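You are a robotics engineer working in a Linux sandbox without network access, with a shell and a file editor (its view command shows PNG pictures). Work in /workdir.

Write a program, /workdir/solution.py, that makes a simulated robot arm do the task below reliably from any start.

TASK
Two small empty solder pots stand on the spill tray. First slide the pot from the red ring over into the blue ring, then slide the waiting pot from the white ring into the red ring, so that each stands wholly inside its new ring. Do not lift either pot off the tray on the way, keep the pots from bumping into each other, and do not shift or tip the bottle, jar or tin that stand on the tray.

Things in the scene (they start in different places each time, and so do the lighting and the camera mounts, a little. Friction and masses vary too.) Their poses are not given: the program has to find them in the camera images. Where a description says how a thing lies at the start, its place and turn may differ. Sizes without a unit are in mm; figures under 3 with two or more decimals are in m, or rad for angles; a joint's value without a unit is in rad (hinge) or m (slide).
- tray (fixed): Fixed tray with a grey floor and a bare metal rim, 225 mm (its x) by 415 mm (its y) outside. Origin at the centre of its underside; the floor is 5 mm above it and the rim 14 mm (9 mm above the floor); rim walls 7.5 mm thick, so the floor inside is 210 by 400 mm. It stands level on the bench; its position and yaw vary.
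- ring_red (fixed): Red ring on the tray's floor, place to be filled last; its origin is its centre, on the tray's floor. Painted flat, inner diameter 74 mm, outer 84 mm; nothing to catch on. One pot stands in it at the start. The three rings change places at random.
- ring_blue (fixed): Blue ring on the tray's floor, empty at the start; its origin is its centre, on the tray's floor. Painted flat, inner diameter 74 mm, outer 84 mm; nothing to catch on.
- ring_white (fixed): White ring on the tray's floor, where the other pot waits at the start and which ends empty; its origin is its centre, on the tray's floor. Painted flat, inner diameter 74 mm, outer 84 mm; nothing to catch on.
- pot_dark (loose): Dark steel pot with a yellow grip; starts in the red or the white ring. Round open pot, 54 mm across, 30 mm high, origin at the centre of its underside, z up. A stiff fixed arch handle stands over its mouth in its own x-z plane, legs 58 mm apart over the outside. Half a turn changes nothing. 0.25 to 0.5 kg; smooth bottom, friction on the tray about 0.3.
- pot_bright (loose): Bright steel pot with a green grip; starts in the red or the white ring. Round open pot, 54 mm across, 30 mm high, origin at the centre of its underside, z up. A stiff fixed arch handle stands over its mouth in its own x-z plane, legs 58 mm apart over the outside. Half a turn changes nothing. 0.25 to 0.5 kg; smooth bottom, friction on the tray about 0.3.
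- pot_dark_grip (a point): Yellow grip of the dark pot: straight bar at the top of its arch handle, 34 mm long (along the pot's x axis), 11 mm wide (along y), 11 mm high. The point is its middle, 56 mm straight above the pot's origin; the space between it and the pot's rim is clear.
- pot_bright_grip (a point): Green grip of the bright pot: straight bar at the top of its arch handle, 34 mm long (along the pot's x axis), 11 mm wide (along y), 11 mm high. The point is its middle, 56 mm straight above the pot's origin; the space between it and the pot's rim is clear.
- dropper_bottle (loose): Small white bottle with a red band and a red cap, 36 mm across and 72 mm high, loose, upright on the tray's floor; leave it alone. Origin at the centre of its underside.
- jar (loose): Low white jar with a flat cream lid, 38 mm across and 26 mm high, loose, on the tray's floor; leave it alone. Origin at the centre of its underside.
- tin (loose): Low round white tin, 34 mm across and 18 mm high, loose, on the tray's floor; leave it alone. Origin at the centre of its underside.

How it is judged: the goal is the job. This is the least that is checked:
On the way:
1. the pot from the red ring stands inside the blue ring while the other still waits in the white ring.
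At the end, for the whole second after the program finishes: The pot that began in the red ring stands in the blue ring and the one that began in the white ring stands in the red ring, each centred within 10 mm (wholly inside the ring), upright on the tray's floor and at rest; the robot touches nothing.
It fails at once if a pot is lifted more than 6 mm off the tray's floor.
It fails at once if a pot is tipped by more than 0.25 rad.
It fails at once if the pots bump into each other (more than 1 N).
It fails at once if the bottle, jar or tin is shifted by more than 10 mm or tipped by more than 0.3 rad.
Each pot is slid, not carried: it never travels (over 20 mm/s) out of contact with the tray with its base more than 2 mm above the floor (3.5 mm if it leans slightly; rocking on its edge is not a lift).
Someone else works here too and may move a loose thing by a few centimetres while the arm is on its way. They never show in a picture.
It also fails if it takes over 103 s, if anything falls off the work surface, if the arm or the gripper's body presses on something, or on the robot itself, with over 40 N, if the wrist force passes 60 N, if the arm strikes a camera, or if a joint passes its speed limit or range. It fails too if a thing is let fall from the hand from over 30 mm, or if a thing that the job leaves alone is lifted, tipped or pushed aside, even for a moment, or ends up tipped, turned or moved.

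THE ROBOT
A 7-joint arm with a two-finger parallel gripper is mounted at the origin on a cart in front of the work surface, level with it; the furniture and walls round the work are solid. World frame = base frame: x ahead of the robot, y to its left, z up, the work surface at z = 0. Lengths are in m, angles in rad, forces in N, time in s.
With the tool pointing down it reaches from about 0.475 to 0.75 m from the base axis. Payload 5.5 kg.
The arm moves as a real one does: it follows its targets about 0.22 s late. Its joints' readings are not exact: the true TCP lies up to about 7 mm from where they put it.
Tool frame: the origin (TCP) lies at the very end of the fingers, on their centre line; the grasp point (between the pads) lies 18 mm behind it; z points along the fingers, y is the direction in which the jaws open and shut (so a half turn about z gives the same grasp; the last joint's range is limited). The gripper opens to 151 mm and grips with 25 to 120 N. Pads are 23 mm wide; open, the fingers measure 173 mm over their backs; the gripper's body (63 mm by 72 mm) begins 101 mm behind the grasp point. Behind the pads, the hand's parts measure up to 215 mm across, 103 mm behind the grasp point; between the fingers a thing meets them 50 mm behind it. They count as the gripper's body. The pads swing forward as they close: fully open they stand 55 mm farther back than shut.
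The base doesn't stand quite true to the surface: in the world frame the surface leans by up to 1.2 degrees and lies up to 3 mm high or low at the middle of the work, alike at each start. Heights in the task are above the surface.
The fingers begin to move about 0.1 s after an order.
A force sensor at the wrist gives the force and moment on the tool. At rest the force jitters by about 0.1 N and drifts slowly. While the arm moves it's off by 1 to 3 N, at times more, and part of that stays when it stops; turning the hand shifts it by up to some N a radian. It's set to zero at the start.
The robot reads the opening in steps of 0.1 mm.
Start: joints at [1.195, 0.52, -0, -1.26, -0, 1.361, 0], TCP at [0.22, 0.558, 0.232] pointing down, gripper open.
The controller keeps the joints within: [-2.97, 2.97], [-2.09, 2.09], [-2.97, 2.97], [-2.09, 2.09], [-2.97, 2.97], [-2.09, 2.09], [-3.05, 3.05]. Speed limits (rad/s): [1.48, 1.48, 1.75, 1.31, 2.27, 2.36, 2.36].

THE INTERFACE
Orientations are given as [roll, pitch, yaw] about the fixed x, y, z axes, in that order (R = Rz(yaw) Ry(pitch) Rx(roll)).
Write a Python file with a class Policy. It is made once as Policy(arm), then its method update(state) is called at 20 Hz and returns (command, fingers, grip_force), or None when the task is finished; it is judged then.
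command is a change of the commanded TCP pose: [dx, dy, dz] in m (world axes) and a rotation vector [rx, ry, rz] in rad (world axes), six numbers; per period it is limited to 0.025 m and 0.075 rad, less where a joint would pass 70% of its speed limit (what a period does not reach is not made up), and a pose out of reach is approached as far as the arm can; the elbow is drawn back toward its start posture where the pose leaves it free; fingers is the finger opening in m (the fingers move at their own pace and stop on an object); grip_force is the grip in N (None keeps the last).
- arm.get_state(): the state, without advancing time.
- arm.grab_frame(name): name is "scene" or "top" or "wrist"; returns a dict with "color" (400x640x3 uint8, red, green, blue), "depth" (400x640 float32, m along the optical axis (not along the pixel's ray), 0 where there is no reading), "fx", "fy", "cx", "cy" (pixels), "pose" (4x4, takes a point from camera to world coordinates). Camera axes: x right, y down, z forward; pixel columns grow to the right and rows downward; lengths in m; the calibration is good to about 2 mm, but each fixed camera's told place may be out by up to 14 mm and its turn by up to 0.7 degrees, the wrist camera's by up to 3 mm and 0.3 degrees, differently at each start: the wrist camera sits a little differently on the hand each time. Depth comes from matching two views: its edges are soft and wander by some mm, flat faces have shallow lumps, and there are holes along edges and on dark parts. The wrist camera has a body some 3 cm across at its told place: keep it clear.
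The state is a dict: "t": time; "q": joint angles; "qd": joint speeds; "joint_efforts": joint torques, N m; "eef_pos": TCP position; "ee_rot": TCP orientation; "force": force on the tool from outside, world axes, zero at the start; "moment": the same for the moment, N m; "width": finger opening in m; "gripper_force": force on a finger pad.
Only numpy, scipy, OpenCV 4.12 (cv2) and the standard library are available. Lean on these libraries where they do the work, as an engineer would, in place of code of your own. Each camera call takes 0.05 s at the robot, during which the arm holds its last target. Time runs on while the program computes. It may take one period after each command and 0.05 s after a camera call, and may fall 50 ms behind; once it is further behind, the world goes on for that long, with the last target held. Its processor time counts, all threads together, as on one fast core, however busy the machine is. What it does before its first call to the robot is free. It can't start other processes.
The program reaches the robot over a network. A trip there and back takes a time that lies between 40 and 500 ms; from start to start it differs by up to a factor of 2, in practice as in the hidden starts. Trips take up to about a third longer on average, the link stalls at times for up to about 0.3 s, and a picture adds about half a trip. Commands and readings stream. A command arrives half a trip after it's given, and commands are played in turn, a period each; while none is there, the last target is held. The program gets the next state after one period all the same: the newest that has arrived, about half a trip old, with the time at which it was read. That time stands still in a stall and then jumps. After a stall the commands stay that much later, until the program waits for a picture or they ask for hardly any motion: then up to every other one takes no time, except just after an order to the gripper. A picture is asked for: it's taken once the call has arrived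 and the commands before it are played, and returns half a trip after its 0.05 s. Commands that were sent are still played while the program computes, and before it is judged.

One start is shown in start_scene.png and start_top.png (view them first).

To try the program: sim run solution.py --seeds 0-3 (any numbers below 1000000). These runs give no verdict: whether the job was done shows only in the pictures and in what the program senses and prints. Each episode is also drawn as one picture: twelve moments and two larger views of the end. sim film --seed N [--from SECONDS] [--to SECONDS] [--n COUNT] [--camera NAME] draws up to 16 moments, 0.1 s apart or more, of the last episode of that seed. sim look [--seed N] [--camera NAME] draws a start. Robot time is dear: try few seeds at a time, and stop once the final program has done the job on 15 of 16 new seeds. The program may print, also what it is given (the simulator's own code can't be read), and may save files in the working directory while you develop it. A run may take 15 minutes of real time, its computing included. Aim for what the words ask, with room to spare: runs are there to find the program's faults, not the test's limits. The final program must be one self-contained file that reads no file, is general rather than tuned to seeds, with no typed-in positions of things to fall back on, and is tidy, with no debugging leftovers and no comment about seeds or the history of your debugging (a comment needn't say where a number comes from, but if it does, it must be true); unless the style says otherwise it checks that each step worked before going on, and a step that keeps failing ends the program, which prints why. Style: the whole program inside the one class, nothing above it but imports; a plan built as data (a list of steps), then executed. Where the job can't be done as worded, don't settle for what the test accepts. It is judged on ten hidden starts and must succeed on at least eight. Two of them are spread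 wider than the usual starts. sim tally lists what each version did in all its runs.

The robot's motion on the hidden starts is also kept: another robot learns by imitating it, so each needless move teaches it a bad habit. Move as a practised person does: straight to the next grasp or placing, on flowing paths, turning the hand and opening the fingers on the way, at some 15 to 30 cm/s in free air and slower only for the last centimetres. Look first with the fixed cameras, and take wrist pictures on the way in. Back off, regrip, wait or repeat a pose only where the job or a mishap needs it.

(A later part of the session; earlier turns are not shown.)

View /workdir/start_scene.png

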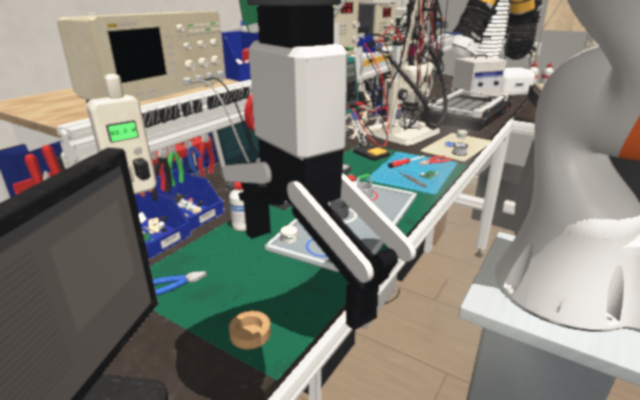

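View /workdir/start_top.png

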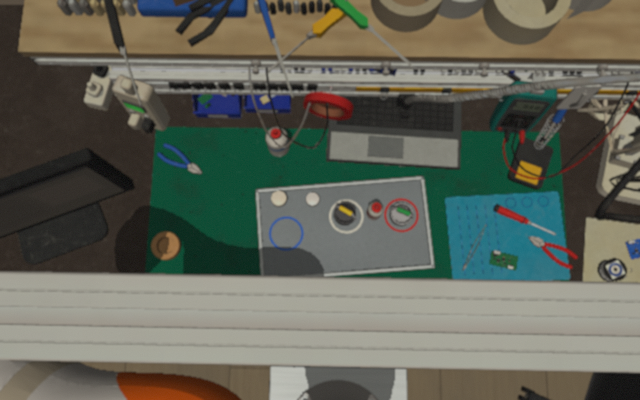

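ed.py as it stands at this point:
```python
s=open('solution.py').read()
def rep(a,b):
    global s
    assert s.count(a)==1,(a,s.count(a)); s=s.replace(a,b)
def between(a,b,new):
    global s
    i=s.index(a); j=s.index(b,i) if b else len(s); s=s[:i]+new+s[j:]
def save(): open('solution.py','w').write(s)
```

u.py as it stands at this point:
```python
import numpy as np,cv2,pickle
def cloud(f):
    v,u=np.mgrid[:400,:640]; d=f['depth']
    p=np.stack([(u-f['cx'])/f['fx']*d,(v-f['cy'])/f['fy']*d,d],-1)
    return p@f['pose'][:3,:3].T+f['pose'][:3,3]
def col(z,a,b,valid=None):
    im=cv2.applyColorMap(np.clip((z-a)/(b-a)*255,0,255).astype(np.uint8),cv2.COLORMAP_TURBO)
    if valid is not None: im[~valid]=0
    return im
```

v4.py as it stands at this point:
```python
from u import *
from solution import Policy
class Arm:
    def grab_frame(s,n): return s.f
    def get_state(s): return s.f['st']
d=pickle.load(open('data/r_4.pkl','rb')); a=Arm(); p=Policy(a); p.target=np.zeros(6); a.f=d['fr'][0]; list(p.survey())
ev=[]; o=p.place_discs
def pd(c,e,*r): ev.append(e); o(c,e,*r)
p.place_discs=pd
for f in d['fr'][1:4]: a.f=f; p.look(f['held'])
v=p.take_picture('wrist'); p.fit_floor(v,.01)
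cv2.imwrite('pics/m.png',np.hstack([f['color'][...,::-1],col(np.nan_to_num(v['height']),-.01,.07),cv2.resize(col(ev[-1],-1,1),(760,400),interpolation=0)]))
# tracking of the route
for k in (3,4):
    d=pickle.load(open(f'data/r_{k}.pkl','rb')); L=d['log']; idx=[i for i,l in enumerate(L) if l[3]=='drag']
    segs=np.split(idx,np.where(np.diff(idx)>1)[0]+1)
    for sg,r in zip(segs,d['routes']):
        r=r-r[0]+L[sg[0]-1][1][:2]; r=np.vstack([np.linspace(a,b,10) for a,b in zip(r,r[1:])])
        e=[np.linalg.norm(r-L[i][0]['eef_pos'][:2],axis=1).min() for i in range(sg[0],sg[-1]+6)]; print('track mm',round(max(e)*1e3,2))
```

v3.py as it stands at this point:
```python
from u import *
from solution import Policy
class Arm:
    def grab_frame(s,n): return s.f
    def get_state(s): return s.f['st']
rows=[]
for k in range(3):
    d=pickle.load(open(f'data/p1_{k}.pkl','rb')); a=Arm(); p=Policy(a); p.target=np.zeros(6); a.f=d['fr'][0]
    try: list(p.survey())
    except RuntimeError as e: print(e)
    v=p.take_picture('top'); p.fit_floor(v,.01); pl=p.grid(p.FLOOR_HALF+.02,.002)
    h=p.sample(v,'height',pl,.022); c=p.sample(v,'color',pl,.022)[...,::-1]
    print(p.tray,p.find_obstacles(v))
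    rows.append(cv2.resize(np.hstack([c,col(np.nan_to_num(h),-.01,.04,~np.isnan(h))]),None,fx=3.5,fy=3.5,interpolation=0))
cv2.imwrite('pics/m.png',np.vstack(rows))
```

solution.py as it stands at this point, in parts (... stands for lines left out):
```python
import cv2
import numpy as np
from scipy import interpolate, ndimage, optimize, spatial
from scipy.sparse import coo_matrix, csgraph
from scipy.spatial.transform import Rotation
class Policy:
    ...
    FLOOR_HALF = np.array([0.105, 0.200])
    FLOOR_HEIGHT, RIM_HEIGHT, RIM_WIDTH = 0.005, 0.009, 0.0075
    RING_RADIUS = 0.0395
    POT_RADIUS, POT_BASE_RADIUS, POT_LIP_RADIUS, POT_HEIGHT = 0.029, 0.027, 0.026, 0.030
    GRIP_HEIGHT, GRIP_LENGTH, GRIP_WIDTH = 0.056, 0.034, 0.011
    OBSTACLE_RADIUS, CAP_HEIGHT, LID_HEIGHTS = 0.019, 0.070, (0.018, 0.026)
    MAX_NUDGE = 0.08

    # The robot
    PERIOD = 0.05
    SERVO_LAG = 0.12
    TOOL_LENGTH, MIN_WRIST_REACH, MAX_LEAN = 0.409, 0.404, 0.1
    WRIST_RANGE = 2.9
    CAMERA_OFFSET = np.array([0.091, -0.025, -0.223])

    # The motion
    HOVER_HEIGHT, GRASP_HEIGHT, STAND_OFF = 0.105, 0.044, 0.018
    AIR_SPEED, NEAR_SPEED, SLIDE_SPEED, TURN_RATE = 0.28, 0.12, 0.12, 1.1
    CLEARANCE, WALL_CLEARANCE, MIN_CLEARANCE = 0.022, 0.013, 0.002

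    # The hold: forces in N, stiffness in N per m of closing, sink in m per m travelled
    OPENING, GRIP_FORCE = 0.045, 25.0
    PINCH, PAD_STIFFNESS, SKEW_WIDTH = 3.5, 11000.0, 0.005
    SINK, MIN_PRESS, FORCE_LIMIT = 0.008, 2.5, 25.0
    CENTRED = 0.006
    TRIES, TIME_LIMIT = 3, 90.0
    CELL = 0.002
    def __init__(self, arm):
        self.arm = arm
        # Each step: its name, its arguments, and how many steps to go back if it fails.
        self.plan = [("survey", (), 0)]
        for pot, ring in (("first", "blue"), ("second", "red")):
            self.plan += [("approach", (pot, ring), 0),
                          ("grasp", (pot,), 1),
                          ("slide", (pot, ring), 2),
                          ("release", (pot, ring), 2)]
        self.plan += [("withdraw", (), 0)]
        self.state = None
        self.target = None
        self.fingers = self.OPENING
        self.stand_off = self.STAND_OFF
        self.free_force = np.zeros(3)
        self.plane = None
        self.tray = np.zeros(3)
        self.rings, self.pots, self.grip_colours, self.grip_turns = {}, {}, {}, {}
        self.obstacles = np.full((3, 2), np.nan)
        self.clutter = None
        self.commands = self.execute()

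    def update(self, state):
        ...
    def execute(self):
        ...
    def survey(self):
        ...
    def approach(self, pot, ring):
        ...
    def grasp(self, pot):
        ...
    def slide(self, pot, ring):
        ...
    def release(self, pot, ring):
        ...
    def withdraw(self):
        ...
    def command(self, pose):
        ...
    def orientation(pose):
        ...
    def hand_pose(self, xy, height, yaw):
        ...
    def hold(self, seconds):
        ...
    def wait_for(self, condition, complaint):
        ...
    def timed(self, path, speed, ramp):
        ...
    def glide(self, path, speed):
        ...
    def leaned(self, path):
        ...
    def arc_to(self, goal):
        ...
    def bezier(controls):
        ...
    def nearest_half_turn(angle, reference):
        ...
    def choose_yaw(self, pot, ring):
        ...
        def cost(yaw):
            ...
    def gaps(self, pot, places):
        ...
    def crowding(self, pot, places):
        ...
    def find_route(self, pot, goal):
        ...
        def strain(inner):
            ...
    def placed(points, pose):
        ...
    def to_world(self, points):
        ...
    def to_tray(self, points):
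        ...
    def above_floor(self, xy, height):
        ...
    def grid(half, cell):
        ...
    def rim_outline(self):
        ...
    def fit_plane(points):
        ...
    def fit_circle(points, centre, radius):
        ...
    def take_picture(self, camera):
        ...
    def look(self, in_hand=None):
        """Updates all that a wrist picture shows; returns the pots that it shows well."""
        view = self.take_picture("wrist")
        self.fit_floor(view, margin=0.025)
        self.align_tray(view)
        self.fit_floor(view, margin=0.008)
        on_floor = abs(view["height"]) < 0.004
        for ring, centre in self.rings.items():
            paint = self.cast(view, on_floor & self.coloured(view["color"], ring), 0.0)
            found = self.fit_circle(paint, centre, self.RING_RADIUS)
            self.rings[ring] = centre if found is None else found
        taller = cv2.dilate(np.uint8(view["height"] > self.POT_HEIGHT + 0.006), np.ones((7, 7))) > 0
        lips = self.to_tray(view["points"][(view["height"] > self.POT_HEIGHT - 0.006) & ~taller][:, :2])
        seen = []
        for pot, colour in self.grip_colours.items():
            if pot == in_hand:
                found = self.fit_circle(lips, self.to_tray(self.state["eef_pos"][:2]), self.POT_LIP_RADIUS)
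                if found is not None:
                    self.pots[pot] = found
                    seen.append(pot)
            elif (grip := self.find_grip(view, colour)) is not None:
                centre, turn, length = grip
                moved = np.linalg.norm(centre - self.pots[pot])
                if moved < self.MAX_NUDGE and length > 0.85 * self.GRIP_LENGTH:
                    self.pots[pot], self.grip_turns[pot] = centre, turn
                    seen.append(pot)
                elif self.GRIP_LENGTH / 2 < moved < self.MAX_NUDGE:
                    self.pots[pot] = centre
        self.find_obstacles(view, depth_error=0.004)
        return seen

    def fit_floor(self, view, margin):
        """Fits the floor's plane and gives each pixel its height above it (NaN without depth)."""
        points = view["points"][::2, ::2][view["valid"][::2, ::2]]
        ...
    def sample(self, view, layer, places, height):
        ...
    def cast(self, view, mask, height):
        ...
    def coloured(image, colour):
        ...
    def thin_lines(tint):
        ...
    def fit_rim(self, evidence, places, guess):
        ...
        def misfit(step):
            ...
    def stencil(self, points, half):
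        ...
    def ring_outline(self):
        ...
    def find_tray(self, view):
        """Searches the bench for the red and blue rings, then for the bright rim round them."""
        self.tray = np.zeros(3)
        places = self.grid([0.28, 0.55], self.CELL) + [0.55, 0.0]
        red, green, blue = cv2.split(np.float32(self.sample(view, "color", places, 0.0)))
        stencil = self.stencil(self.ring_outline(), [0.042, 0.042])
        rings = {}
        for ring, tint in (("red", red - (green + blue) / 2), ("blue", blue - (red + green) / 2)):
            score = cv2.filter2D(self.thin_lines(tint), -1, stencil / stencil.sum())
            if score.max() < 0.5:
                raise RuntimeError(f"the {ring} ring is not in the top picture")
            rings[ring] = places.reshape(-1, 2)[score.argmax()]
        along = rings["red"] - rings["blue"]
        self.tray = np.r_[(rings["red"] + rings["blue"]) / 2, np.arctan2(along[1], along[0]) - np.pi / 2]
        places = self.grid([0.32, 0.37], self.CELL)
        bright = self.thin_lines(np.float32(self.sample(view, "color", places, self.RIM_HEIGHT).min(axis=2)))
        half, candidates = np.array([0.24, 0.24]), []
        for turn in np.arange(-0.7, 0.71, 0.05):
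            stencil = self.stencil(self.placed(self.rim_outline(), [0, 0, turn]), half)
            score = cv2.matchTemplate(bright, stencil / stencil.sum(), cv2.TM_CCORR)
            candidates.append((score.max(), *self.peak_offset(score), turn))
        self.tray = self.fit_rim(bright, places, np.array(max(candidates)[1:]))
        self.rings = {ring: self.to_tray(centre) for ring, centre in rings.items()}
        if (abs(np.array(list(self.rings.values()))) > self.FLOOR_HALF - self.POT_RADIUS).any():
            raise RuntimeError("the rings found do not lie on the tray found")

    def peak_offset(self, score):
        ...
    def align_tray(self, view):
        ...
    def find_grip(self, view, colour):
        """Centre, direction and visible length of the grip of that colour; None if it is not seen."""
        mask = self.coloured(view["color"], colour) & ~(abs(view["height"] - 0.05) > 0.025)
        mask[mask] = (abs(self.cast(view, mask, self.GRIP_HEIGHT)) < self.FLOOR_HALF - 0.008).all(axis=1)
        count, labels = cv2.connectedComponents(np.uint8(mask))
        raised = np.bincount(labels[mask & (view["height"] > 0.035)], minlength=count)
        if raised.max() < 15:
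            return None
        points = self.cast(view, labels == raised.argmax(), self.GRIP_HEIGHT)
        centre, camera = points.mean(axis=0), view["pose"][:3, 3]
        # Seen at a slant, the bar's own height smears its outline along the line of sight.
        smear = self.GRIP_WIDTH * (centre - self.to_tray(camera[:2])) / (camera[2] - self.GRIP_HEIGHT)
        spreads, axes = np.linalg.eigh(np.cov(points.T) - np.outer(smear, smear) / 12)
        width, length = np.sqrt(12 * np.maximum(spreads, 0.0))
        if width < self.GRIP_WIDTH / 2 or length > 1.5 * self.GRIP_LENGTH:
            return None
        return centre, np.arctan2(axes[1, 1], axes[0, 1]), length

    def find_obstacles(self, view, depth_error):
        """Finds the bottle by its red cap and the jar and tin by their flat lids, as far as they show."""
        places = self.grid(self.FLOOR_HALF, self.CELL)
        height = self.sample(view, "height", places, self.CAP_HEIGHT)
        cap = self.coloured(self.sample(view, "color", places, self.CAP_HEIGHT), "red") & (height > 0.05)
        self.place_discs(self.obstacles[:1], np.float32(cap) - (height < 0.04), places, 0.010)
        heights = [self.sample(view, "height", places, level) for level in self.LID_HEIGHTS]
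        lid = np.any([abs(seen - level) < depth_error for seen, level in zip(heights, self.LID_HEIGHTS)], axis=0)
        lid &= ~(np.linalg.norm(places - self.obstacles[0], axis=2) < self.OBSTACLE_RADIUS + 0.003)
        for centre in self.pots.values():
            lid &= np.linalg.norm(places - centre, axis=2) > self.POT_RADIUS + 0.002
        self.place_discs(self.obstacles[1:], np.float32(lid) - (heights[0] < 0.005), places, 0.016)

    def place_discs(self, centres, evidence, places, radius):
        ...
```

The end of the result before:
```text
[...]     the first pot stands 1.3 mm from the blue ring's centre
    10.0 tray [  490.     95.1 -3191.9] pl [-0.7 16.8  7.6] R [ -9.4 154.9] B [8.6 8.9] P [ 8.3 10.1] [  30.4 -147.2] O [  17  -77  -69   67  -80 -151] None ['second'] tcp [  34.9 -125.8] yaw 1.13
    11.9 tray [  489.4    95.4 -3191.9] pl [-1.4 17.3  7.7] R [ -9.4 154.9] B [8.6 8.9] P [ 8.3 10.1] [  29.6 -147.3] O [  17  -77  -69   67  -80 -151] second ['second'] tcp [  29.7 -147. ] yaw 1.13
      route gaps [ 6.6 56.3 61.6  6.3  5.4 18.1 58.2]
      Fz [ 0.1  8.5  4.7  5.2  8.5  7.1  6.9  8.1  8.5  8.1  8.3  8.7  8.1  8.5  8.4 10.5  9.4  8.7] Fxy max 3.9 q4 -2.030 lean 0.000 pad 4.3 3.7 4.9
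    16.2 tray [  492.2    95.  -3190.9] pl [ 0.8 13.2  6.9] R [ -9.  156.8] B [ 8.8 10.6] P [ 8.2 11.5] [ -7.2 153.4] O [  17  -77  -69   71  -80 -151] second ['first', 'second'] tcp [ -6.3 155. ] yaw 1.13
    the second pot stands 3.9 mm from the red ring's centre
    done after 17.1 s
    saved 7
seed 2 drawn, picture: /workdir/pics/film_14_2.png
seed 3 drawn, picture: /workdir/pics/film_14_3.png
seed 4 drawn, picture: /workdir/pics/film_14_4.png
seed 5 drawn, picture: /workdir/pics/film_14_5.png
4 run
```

```bash
cd /workdir; sed -i 's/0.409, 0.404, 0.1$/0.409, 0.408, 0.11/' solution.py; cat solution.py dev_tail.py > stress.py; cat >> stress.py <<'E'
    MIN_WRIST_REACH=0.458; MAX_LEAN=0.25
    def approach(s,pot,ring):
        if not hasattr(s,'n'+pot):
            setattr(s,'n'+pot,1); yaw=s.choose_yaw(pot,ring)-s.tray[2]+(.7 if pot=='first' else -.6)
            s.pots[pot]=s.pots[pot]+.04*np.array([np.cos(yaw),np.sin(yaw)])
            s.obstacles[1]+=[.02,.02]
        yield from super().approach(pot,ring)
E
sim run stress.py --seeds 4
```

```text
seed 4: ran (22.13 s, 0.33 s of it while the program computed)
  peaks (forces smoothed over 0.04 s; joint_speed as a share of its limit): {'wrist_N': 13.2, 'joint_speed': 0.51}
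  printed:
    0.4 tray [478.  110.3 -97. ] pl [-15.3  16.1  -3.2] R [ -2.4 148.1] B [-2.8  7.4] P [ -3.1 151.5] [  26.5 -149.8] O [ 82 164  -9  77  74 -76]
    3.0 tray [491.4 108.8 -86. ] pl [-4.2 18.7  7.2] R [ -3.2 146.4] B [-2.9  6.3] P [ -1.3 150. ] [  26.5 -149.8] O [ 83 159  11  97  76 -75] None [] tcp [-20.2 182.8] yaw 0.47
    3.0 s: approach failed: no clear view of the first pot's grip
    4.3 tray [490.6 108.6 -86. ] pl [-3.8 18.   7.3] R [ -2.5 146.5] B [-2.2  6.3] P [ -3.6 148.9] [  27.5 -152.1] O [ 83 161  -4  75  77 -76] None ['first', 'second'] tcp [-30.6 132. ] yaw 0.48
    6.5 tray [491.7 106.8 -86. ] pl [-4.3 18.3  7.5] R [ -3.5 148.1] B [-3.3  7.9] P [ -4.8 151.9] [  27.5 -152.1] O [ 82 161  -4  75  76 -74] first ['first'] tcp [ -4.7 150.6] yaw 0.43
      route gaps [ 39.8  15.9  65.6 105.    9.7  21.1 104.8]
      Fz [ 0.3  9.9  9.2  5.2  7.3  8.5  9.2  8.8 10.   9.5  9.5  8.8] Fxy max 5.3 q4 -1.915 lean 0.005 pad 4.5 3.9 4.9
    9.7 tray [490.8 105.6 -86. ] pl [-3.3 15.9  7.6] R [ -3.  148.7] B [-2.8  8.4] P [-2.8  9.4] [  26.7 -149.4] O [ 82 161  -8  75  76 -75] first ['first', 'second'] tcp [-2.5  8. ] yaw 0.43
    the first pot stands 1.1 mm from the blue ring's centre
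    12.2 tray [490.3 105.1 -79.2] pl [-0.7 11.1  6.5] R [ -3.  148.7] B [-3.1  6.4] P [-2.3  7.6] [  30.5 -109.6] O [ 82 161  12  95  75 -79] None ['first'] tcp [  38.4 -123.9] yaw 1.99
    12.2 s: approach failed: no clear view of the second pot's grip
    13.0 tray [489.6 104.9 -78.8] pl [-0.7 11.1  6.4] R [ -3.  148.7] B [-2.3  6.4] P [-1.7  7.8] [  23.4 -145.9] O [ 82 161  12  95  75 -79] None ['first', 'second'] tcp [  47.2 -138.6] yaw 1.99
    15.1 tray [489.1 105.1 -72.8] pl [-0.3 10.8  6.1] R [ -3.  148.7] B [-1.7  6.2] P [-1.2  7.9] [  26.1 -150.1] O [ 82 161  12  95  74 -80] second ['first', 'second'] tcp [  23.1 -146.2] yaw 2.25
      route gaps [38.4  7.9 35.1 10.9  7.9 22.9 72.9]
      Fz [-0.4  7.8  7.9  4.9  6.8  7.2  6.9  5.2  6.2  6.9 10.2  9.9  7.   4.6  1.2  4.9  8.7  9.1] Fxy max 6.0 q4 -1.927 lean 0.134 pad 4.5 3.9 6.3
    19.6 tray [491.7 106.3 -83.3] pl [ 0.5 15.8  5.8] R [ -3.3 147. ] B [-3.7  6.7] P [-3.5  7.4] [ -7.1 146.1] O [ 82 161  12  95  74 -80] second ['first', 'second'] tcp [-10.2 151.1] yaw 2.25
    the second pot stands 3.9 mm from the red ring's centre
    done after 20.5 s
    saved 9
seed 4 drawn, picture: /workdir/pics/film_15_4.png
1 run
```

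```bash
cd /workdir; python - <<'E'
from ed import *
rep('"""Centre, direction and visible length of the grip of that colour; None if it is not seen."""','"""Centre and direction of the grip of that colour and whether all of it shows; None if unseen."""')
rep('''        points = self.cast(view, labels == raised.argmax(), self.GRIP_HEIGHT)
''','''        grip = labels == raised.argmax()
        points = self.cast(view, grip, self.GRIP_HEIGHT)
''')
rep('''        return centre, np.arctan2(axes[1, 1], axes[0, 1]), length
''','''        covered = np.count_nonzero(view["height"][cv2.dilate(np.uint8(grip), np.ones((5, 5))) > 0] > 0.08) > 10
        return centre, np.arctan2(axes[1, 1], axes[0, 1]), length > 0.85 * self.GRIP_LENGTH and not covered
''')
between("                centre, turn, length = grip","        self.find_obstacles(view, depth_error=0.004)",'''                centre, turn, whole = grip
                moved = np.linalg.norm(centre - self.pots[pot])
                if moved < self.MAX_NUDGE and (whole or moved > self.GRIP_WIDTH):
                    self.pots[pot] = centre
                    if whole:
                        self.grip_turns[pot] = turn
                        seen.append(pot)
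''')
rep('''        view = self.take_picture("wrist")
''','''        view = self.take_picture("wrist")
        before = np.vstack([*self.pots.values(), self.obstacles])
''')
rep('''depth_error=0.004)
''','''depth_error=0.004)
        moves = np.linalg.norm(np.vstack([*self.pots.values(), self.obstacles]) - before, axis=1)
        for thing, move in zip(("the first pot", "the second pot", "the bottle", "a low thing", "a low thing"), moves):
            if move > 0.012:
                print(f"{self.state['t']:.1f} s: {thing} has been moved by {1000 * move:.0f} mm")
''')
rep('& (height > 0.05)','& (abs(height - 0.07) < 0.02)')
rep("if score.max() < 0.5:","if score.max() < 0.35:")
save()
E
cat > v5.py <<'E'
from u import *
import glob
from solution import Policy
np.set_printoptions(precision=2,suppress=True,linewidth=200)
class Arm:
    def grab_frame(s,n): return s.f
    def get_state(s): return s.f['st']
for k in range(3,10):
    d=pickle.load(open(f'data/r_{k}.pkl','rb')); a=Arm(); p=Policy(a); p.target=np.zeros(6); a.f=d['fr'][0]
    o=p.place_discs; sc=[]
    def pd(c,e,pl,r):
        disc=np.float32(np.linalg.norm(p.grid([r,r],.002),axis=2)<=r); s=cv2.filter2D(e,-1,disc/disc.sum(),borderType=0); q=[]
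        for i in range(len(c)+1):
            q.append(round(float(s.max()),2)); s[np.linalg.norm(pl-pl.reshape(-1,2)[s.argmax()],axis=2)<2*r]=0
        sc.append(q); o(c,e,pl,r)
    p.place_discs=pd; list(p.survey()); print(k,sc,[round(np.linalg.norm(p.pots[x]-p.rings['red'])*1e3) for x in p.pots]); p.place_discs=o
    r=[]
    for f in d['fr'][1:]: a.f=f; r.append(p.look(f['held']))
    print('  ',r)
im=np.full((600,1500,3),255,np.uint8)
for j,k in enumerate((5,6,8)):
    L=pickle.load(open(f'data/r_{k}.pkl','rb'))['log']; t=np.array([l[0]['t'] for l in L]); P=np.array([l[0]['eef_pos'] for l in L]); w=np.array([l[0]['width'] for l in L]); F=np.array([l[0]['force'][2]-l[4][2] for l in L])
    m=np.r_[True,np.diff(t)>0]; t,P,w,F=t[m],P[m],w[m],F[m]; v=np.linalg.norm(np.diff(P,axis=0),axis=1)/np.diff(t)
    for x in range(21): cv2.line(im,(x*70,0),(x*70,600),(220,220,220))
    for tt,y,c in(((t[1:]+t[:-1])/2,v*600,(0,0,0)),(t,w*1200,(255,0,0)),(t,F*8,(0,0,255))): cv2.polylines(im,[np.c_[tt*70,190+200*j-y].astype(np.int32)],False,c)
cv2.imwrite('pics/m.png',im)
E
python v5.py
```

View /workdir/pics/m.png

```text
3 [[1.0, 0.0], [1.0, 0.95, 0.15]] [2, 153]
8.6 s: the first pot has been moved by 149 mm
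16.7 s: the second pot has been moved by 154 mm
   [['first', 'second'], ['first', 'second'], ['first'], ['second'], ['second'], ['first', 'second']]
4 [[0.91, 0.0], [1.0, 0.93, 0.07]] [4, 162]
9.9 s: the first pot has been moved by 318 mm
18.0 s: the second pot has been moved by 160 mm
   [['first', 'second'], ['first', 'second'], ['first', 'second'], ['second'], ['second'], ['second']]
5 [[0.99, 0.0], [0.98, 0.89, 0.2]] [3, 299]
8.2 s: the first pot has been moved by 142 mm
17.2 s: the second pot has been moved by 299 mm
   [['first'], ['first'], ['first', 'second'], ['second'], ['second'], ['second']]
6 [[0.98, 0.0], [1.0, 0.85, 0.07]] [2, 156]
8.4 s: the first pot has been moved by 152 mm
15.6 s: the second pot has been moved by 155 mm
   [['first', 'second'], ['first', 'second'], ['first'], ['second'], ['second'], ['first', 'second']]
7 [[0.96, 0.0], [1.0, 0.96, 0.15]] [5, 306]
8.4 s: the first pot has been moved by 149 mm
16.2 s: the second pot has been moved by 303 mm
   [['first'], ['first'], ['first', 'second'], ['second'], ['second'], ['first', 'second']]
8 [[0.95, 0.0], [1.0, 0.84, 0.19]] [6, 151]
11.2 s: the first pot has been moved by 300 mm
19.2 s: the second pot has been moved by 149 mm
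   [['first', 'second'], ['first', 'second'], ['first', 'second'], ['first', 'second'], ['first', 'second'], ['second']]
9 [[0.99, 0.0], [0.98, 0.89, 0.2]] [3, 299]
9.7 s: the first pot has been moved by 142 mm
19.6 s: the second pot has been moved by 298 mm
   [[], ['first', 'second'], ['first'], ['first', 'second'], ['first'], ['first'], ['first', 'second'], ['first', 'second']]
```

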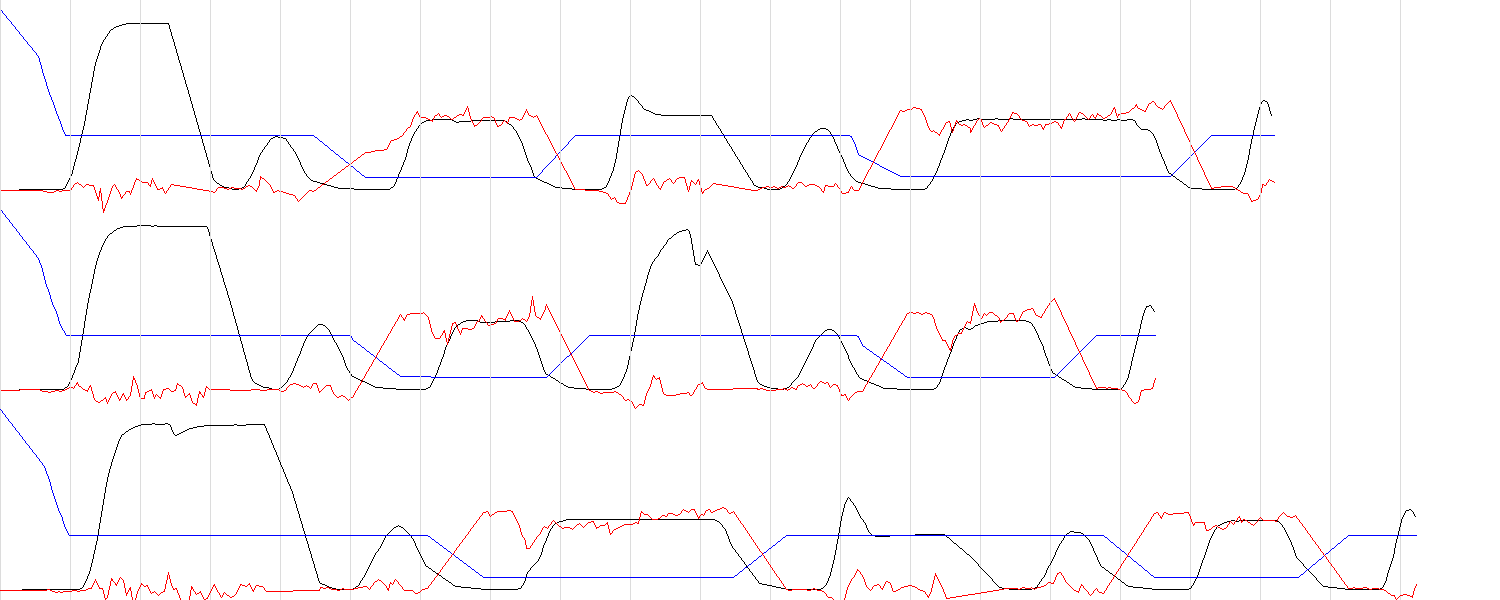

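```bash
cd /workdir; python - <<'E'
from ed import *
rep("(whole or moved > self.GRIP_WIDTH)","(whole or moved > self.GRIP_LENGTH / 2)")
rep("0.28, 0.12, 0.12, 1.1","0.28, 0.12, 0.12, 1.2")
save()
E
sim run solution.py --seeds 100-107
```

```text
seed 100: ran (19.13 s, 0.17 s of it while the program computed)
  peaks (forces smoothed over 0.04 s; joint_speed as a share of its limit): {'wrist_N': 11.2, 'joint_speed': 0.41}
  printed:
    the first pot stands 1.5 mm from the blue ring's centre
    the second pot stands 3.2 mm from the red ring's centre
    done after 17.5 s
seed 101: ran (18.13 s, 0.22 s of it while the program computed)
  peaks (forces smoothed over 0.04 s; joint_speed as a share of its limit): {'wrist_N': 10.51, 'joint_speed': 0.44}
  printed:
    the first pot stands 2.3 mm from the blue ring's centre
    the second pot stands 1.8 mm from the red ring's centre
    done after 16.6 s
seed 102: ran (18.42 s, 0.23 s of it while the program computed)
  peaks (forces smoothed over 0.04 s; joint_speed as a share of its limit): {'wrist_N': 9.55, 'joint_speed': 0.43}
  printed:
    the first pot stands 1.9 mm from the blue ring's centre
    the second pot stands 2.1 mm from the red ring's centre
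    done after 16.8 s
seed 103: ran (18.37 s, 0.24 s of it while the program computed)
  peaks (forces smoothed over 0.04 s; joint_speed as a share of its limit): {'wrist_N': 10.49, 'joint_speed': 0.44}
  printed:
    the first pot stands 1.9 mm from the blue ring's centre
    the second pot stands 1.2 mm from the red ring's centre
    done after 16.8 s
seed 104: ran (19.75 s, 0.23 s of it while the program computed)
  peaks (forces smoothed over 0.04 s; joint_speed as a share of its limit): {'wrist_N': 10.42, 'joint_speed': 0.53}
  printed:
    the first pot stands 2.5 mm from the blue ring's centre
    the second pot stands 1.5 mm from the red ring's centre
    done after 18.0 s
seed 105: ran (20.86 s, 0.28 s of it while the program computed)
  peaks (forces smoothed over 0.04 s; joint_speed as a share of its limit): {'wrist_N': 9.34, 'joint_speed': 0.5}
  printed:
    3.6 s: approach failed: no clear view of the first pot's grip
    the first pot stands 1.5 mm from the blue ring's centre
    the second pot stands 2.5 mm from the red ring's centre
    done after 19.1 s
seed 106: ran (20.56 s, 0.39 s of it while the program computed)
  peaks (forces smoothed over 0.04 s; joint_speed as a share of its limit): {'wrist_N': 13.32, 'joint_speed': 0.43}
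  printed:
    the first pot stands 1.2 mm from the blue ring's centre
    the second pot stands 1.8 mm from the red ring's centre
    done after 18.9 s
seed 107: ran (19.57 s, 0.24 s of it while the program computed)
  peaks (forces smoothed over 0.04 s; joint_speed as a share of its limit): {'wrist_N': 12.13, 'joint_speed': 0.6}
  printed:
    the first pot stands 2.4 mm from the blue ring's centre
    the second pot stands 2.9 mm from the red ring's centre
    done after 18.0 s
seed 100 drawn, picture: /workdir/pics/film_23_100.png
seed 101 drawn, picture: /workdir/pics/film_23_101.png
seed 102 drawn, picture: /workdir/pics/film_23_102.png
seed 103 drawn, picture: /workdir/pics/film_23_103.png
seed 104 drawn, picture: /workdir/pics/film_23_104.png
seed 105 drawn, picture: /workdir/pics/film_23_105.png
seed 106 drawn, picture: /workdir/pics/film_23_106.png
seed 107 drawn, picture: /workdir/pics/film_23_107.png
8 run
```

```bash
cd /workdir; cat > ends.py <<'E'
import sys,cv2,numpy as np
c=[]
for fn in sys.argv[1:]:
    i=cv2.imread(fn); a=np.hstack([i[675:1125,80:600],cv2.resize(i[820:1045,740:1090],(700,450))]); cv2.putText(a,fn[5:],(5,20),0,.7,(0,255,255),2); c.append(cv2.resize(a,None,fx=.8,fy=.8))
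cv2.imwrite('pics/m.png',np.vstack([np.hstack(c[i:i+2]) for i in range(0,len(c),2)]))
E
python ends.py pics/film_23_10*.png; cat solution.py dev_tail.py | sed 's/^        self.state = None/        self.plan = self.plan[:2]; self.state = None/' > dev.py; sim run dev.py --seeds 105; python -c "
from u import *
d=pickle.load(open('data/r_10.pkl','rb'));cv2.imwrite('pics/m1.png',np.hstack([f['color'][...,::-1] for f in d['fr']]))"
```

View /workdir/pics/m.png

View /workdir/pics/m1.png

```text
seed 105: ran (6.19 s, 0.13 s of it while the program computed)
  peaks (forces smoothed over 0.04 s; joint_speed as a share of its limit): {'wrist_N': 1.7, 'joint_speed': 0.41}
  printed:
    0.5 tray [  468.9   144.9 -3150.6] pl [-1.3 17.2  4.2] R [-11.1  -3.2] B [  12.2 -145. ] P [-12.9  -1.7] [ -5.6 143.8] O [ -82 -153  -14   77  -13  -71]
    3.6 tray [  460.2   124.3 -3138.4] pl [-1.9 17.8 10. ] R [-11.8  -1.9] B [  12.  -143.6] P [-12.9  -1.7] [ -5.6 145.1] O [ -83 -153  -17   76  -17  -73] None ['second'] tcp [ -3.4 -18.9] yaw 0.30
    3.6 s: approach failed: no clear view of the first pot's grip
    4.7 tray [  459.5   124.  -3138.5] pl [-1.6 16.8 10. ] R [-11.8  -2.1] B [  12.2 -143.8] P [-11.9  -0.7] [ -5.9 145.2] O [ -82 -154  -18   75  -17  -71] None ['first', 'second'] tcp [18.9  7.6] yaw 0.32
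    done after 4.7 s
    saved 10
seed 105 drawn, picture: /workdir/pics/film_24_105.png
1 run
```

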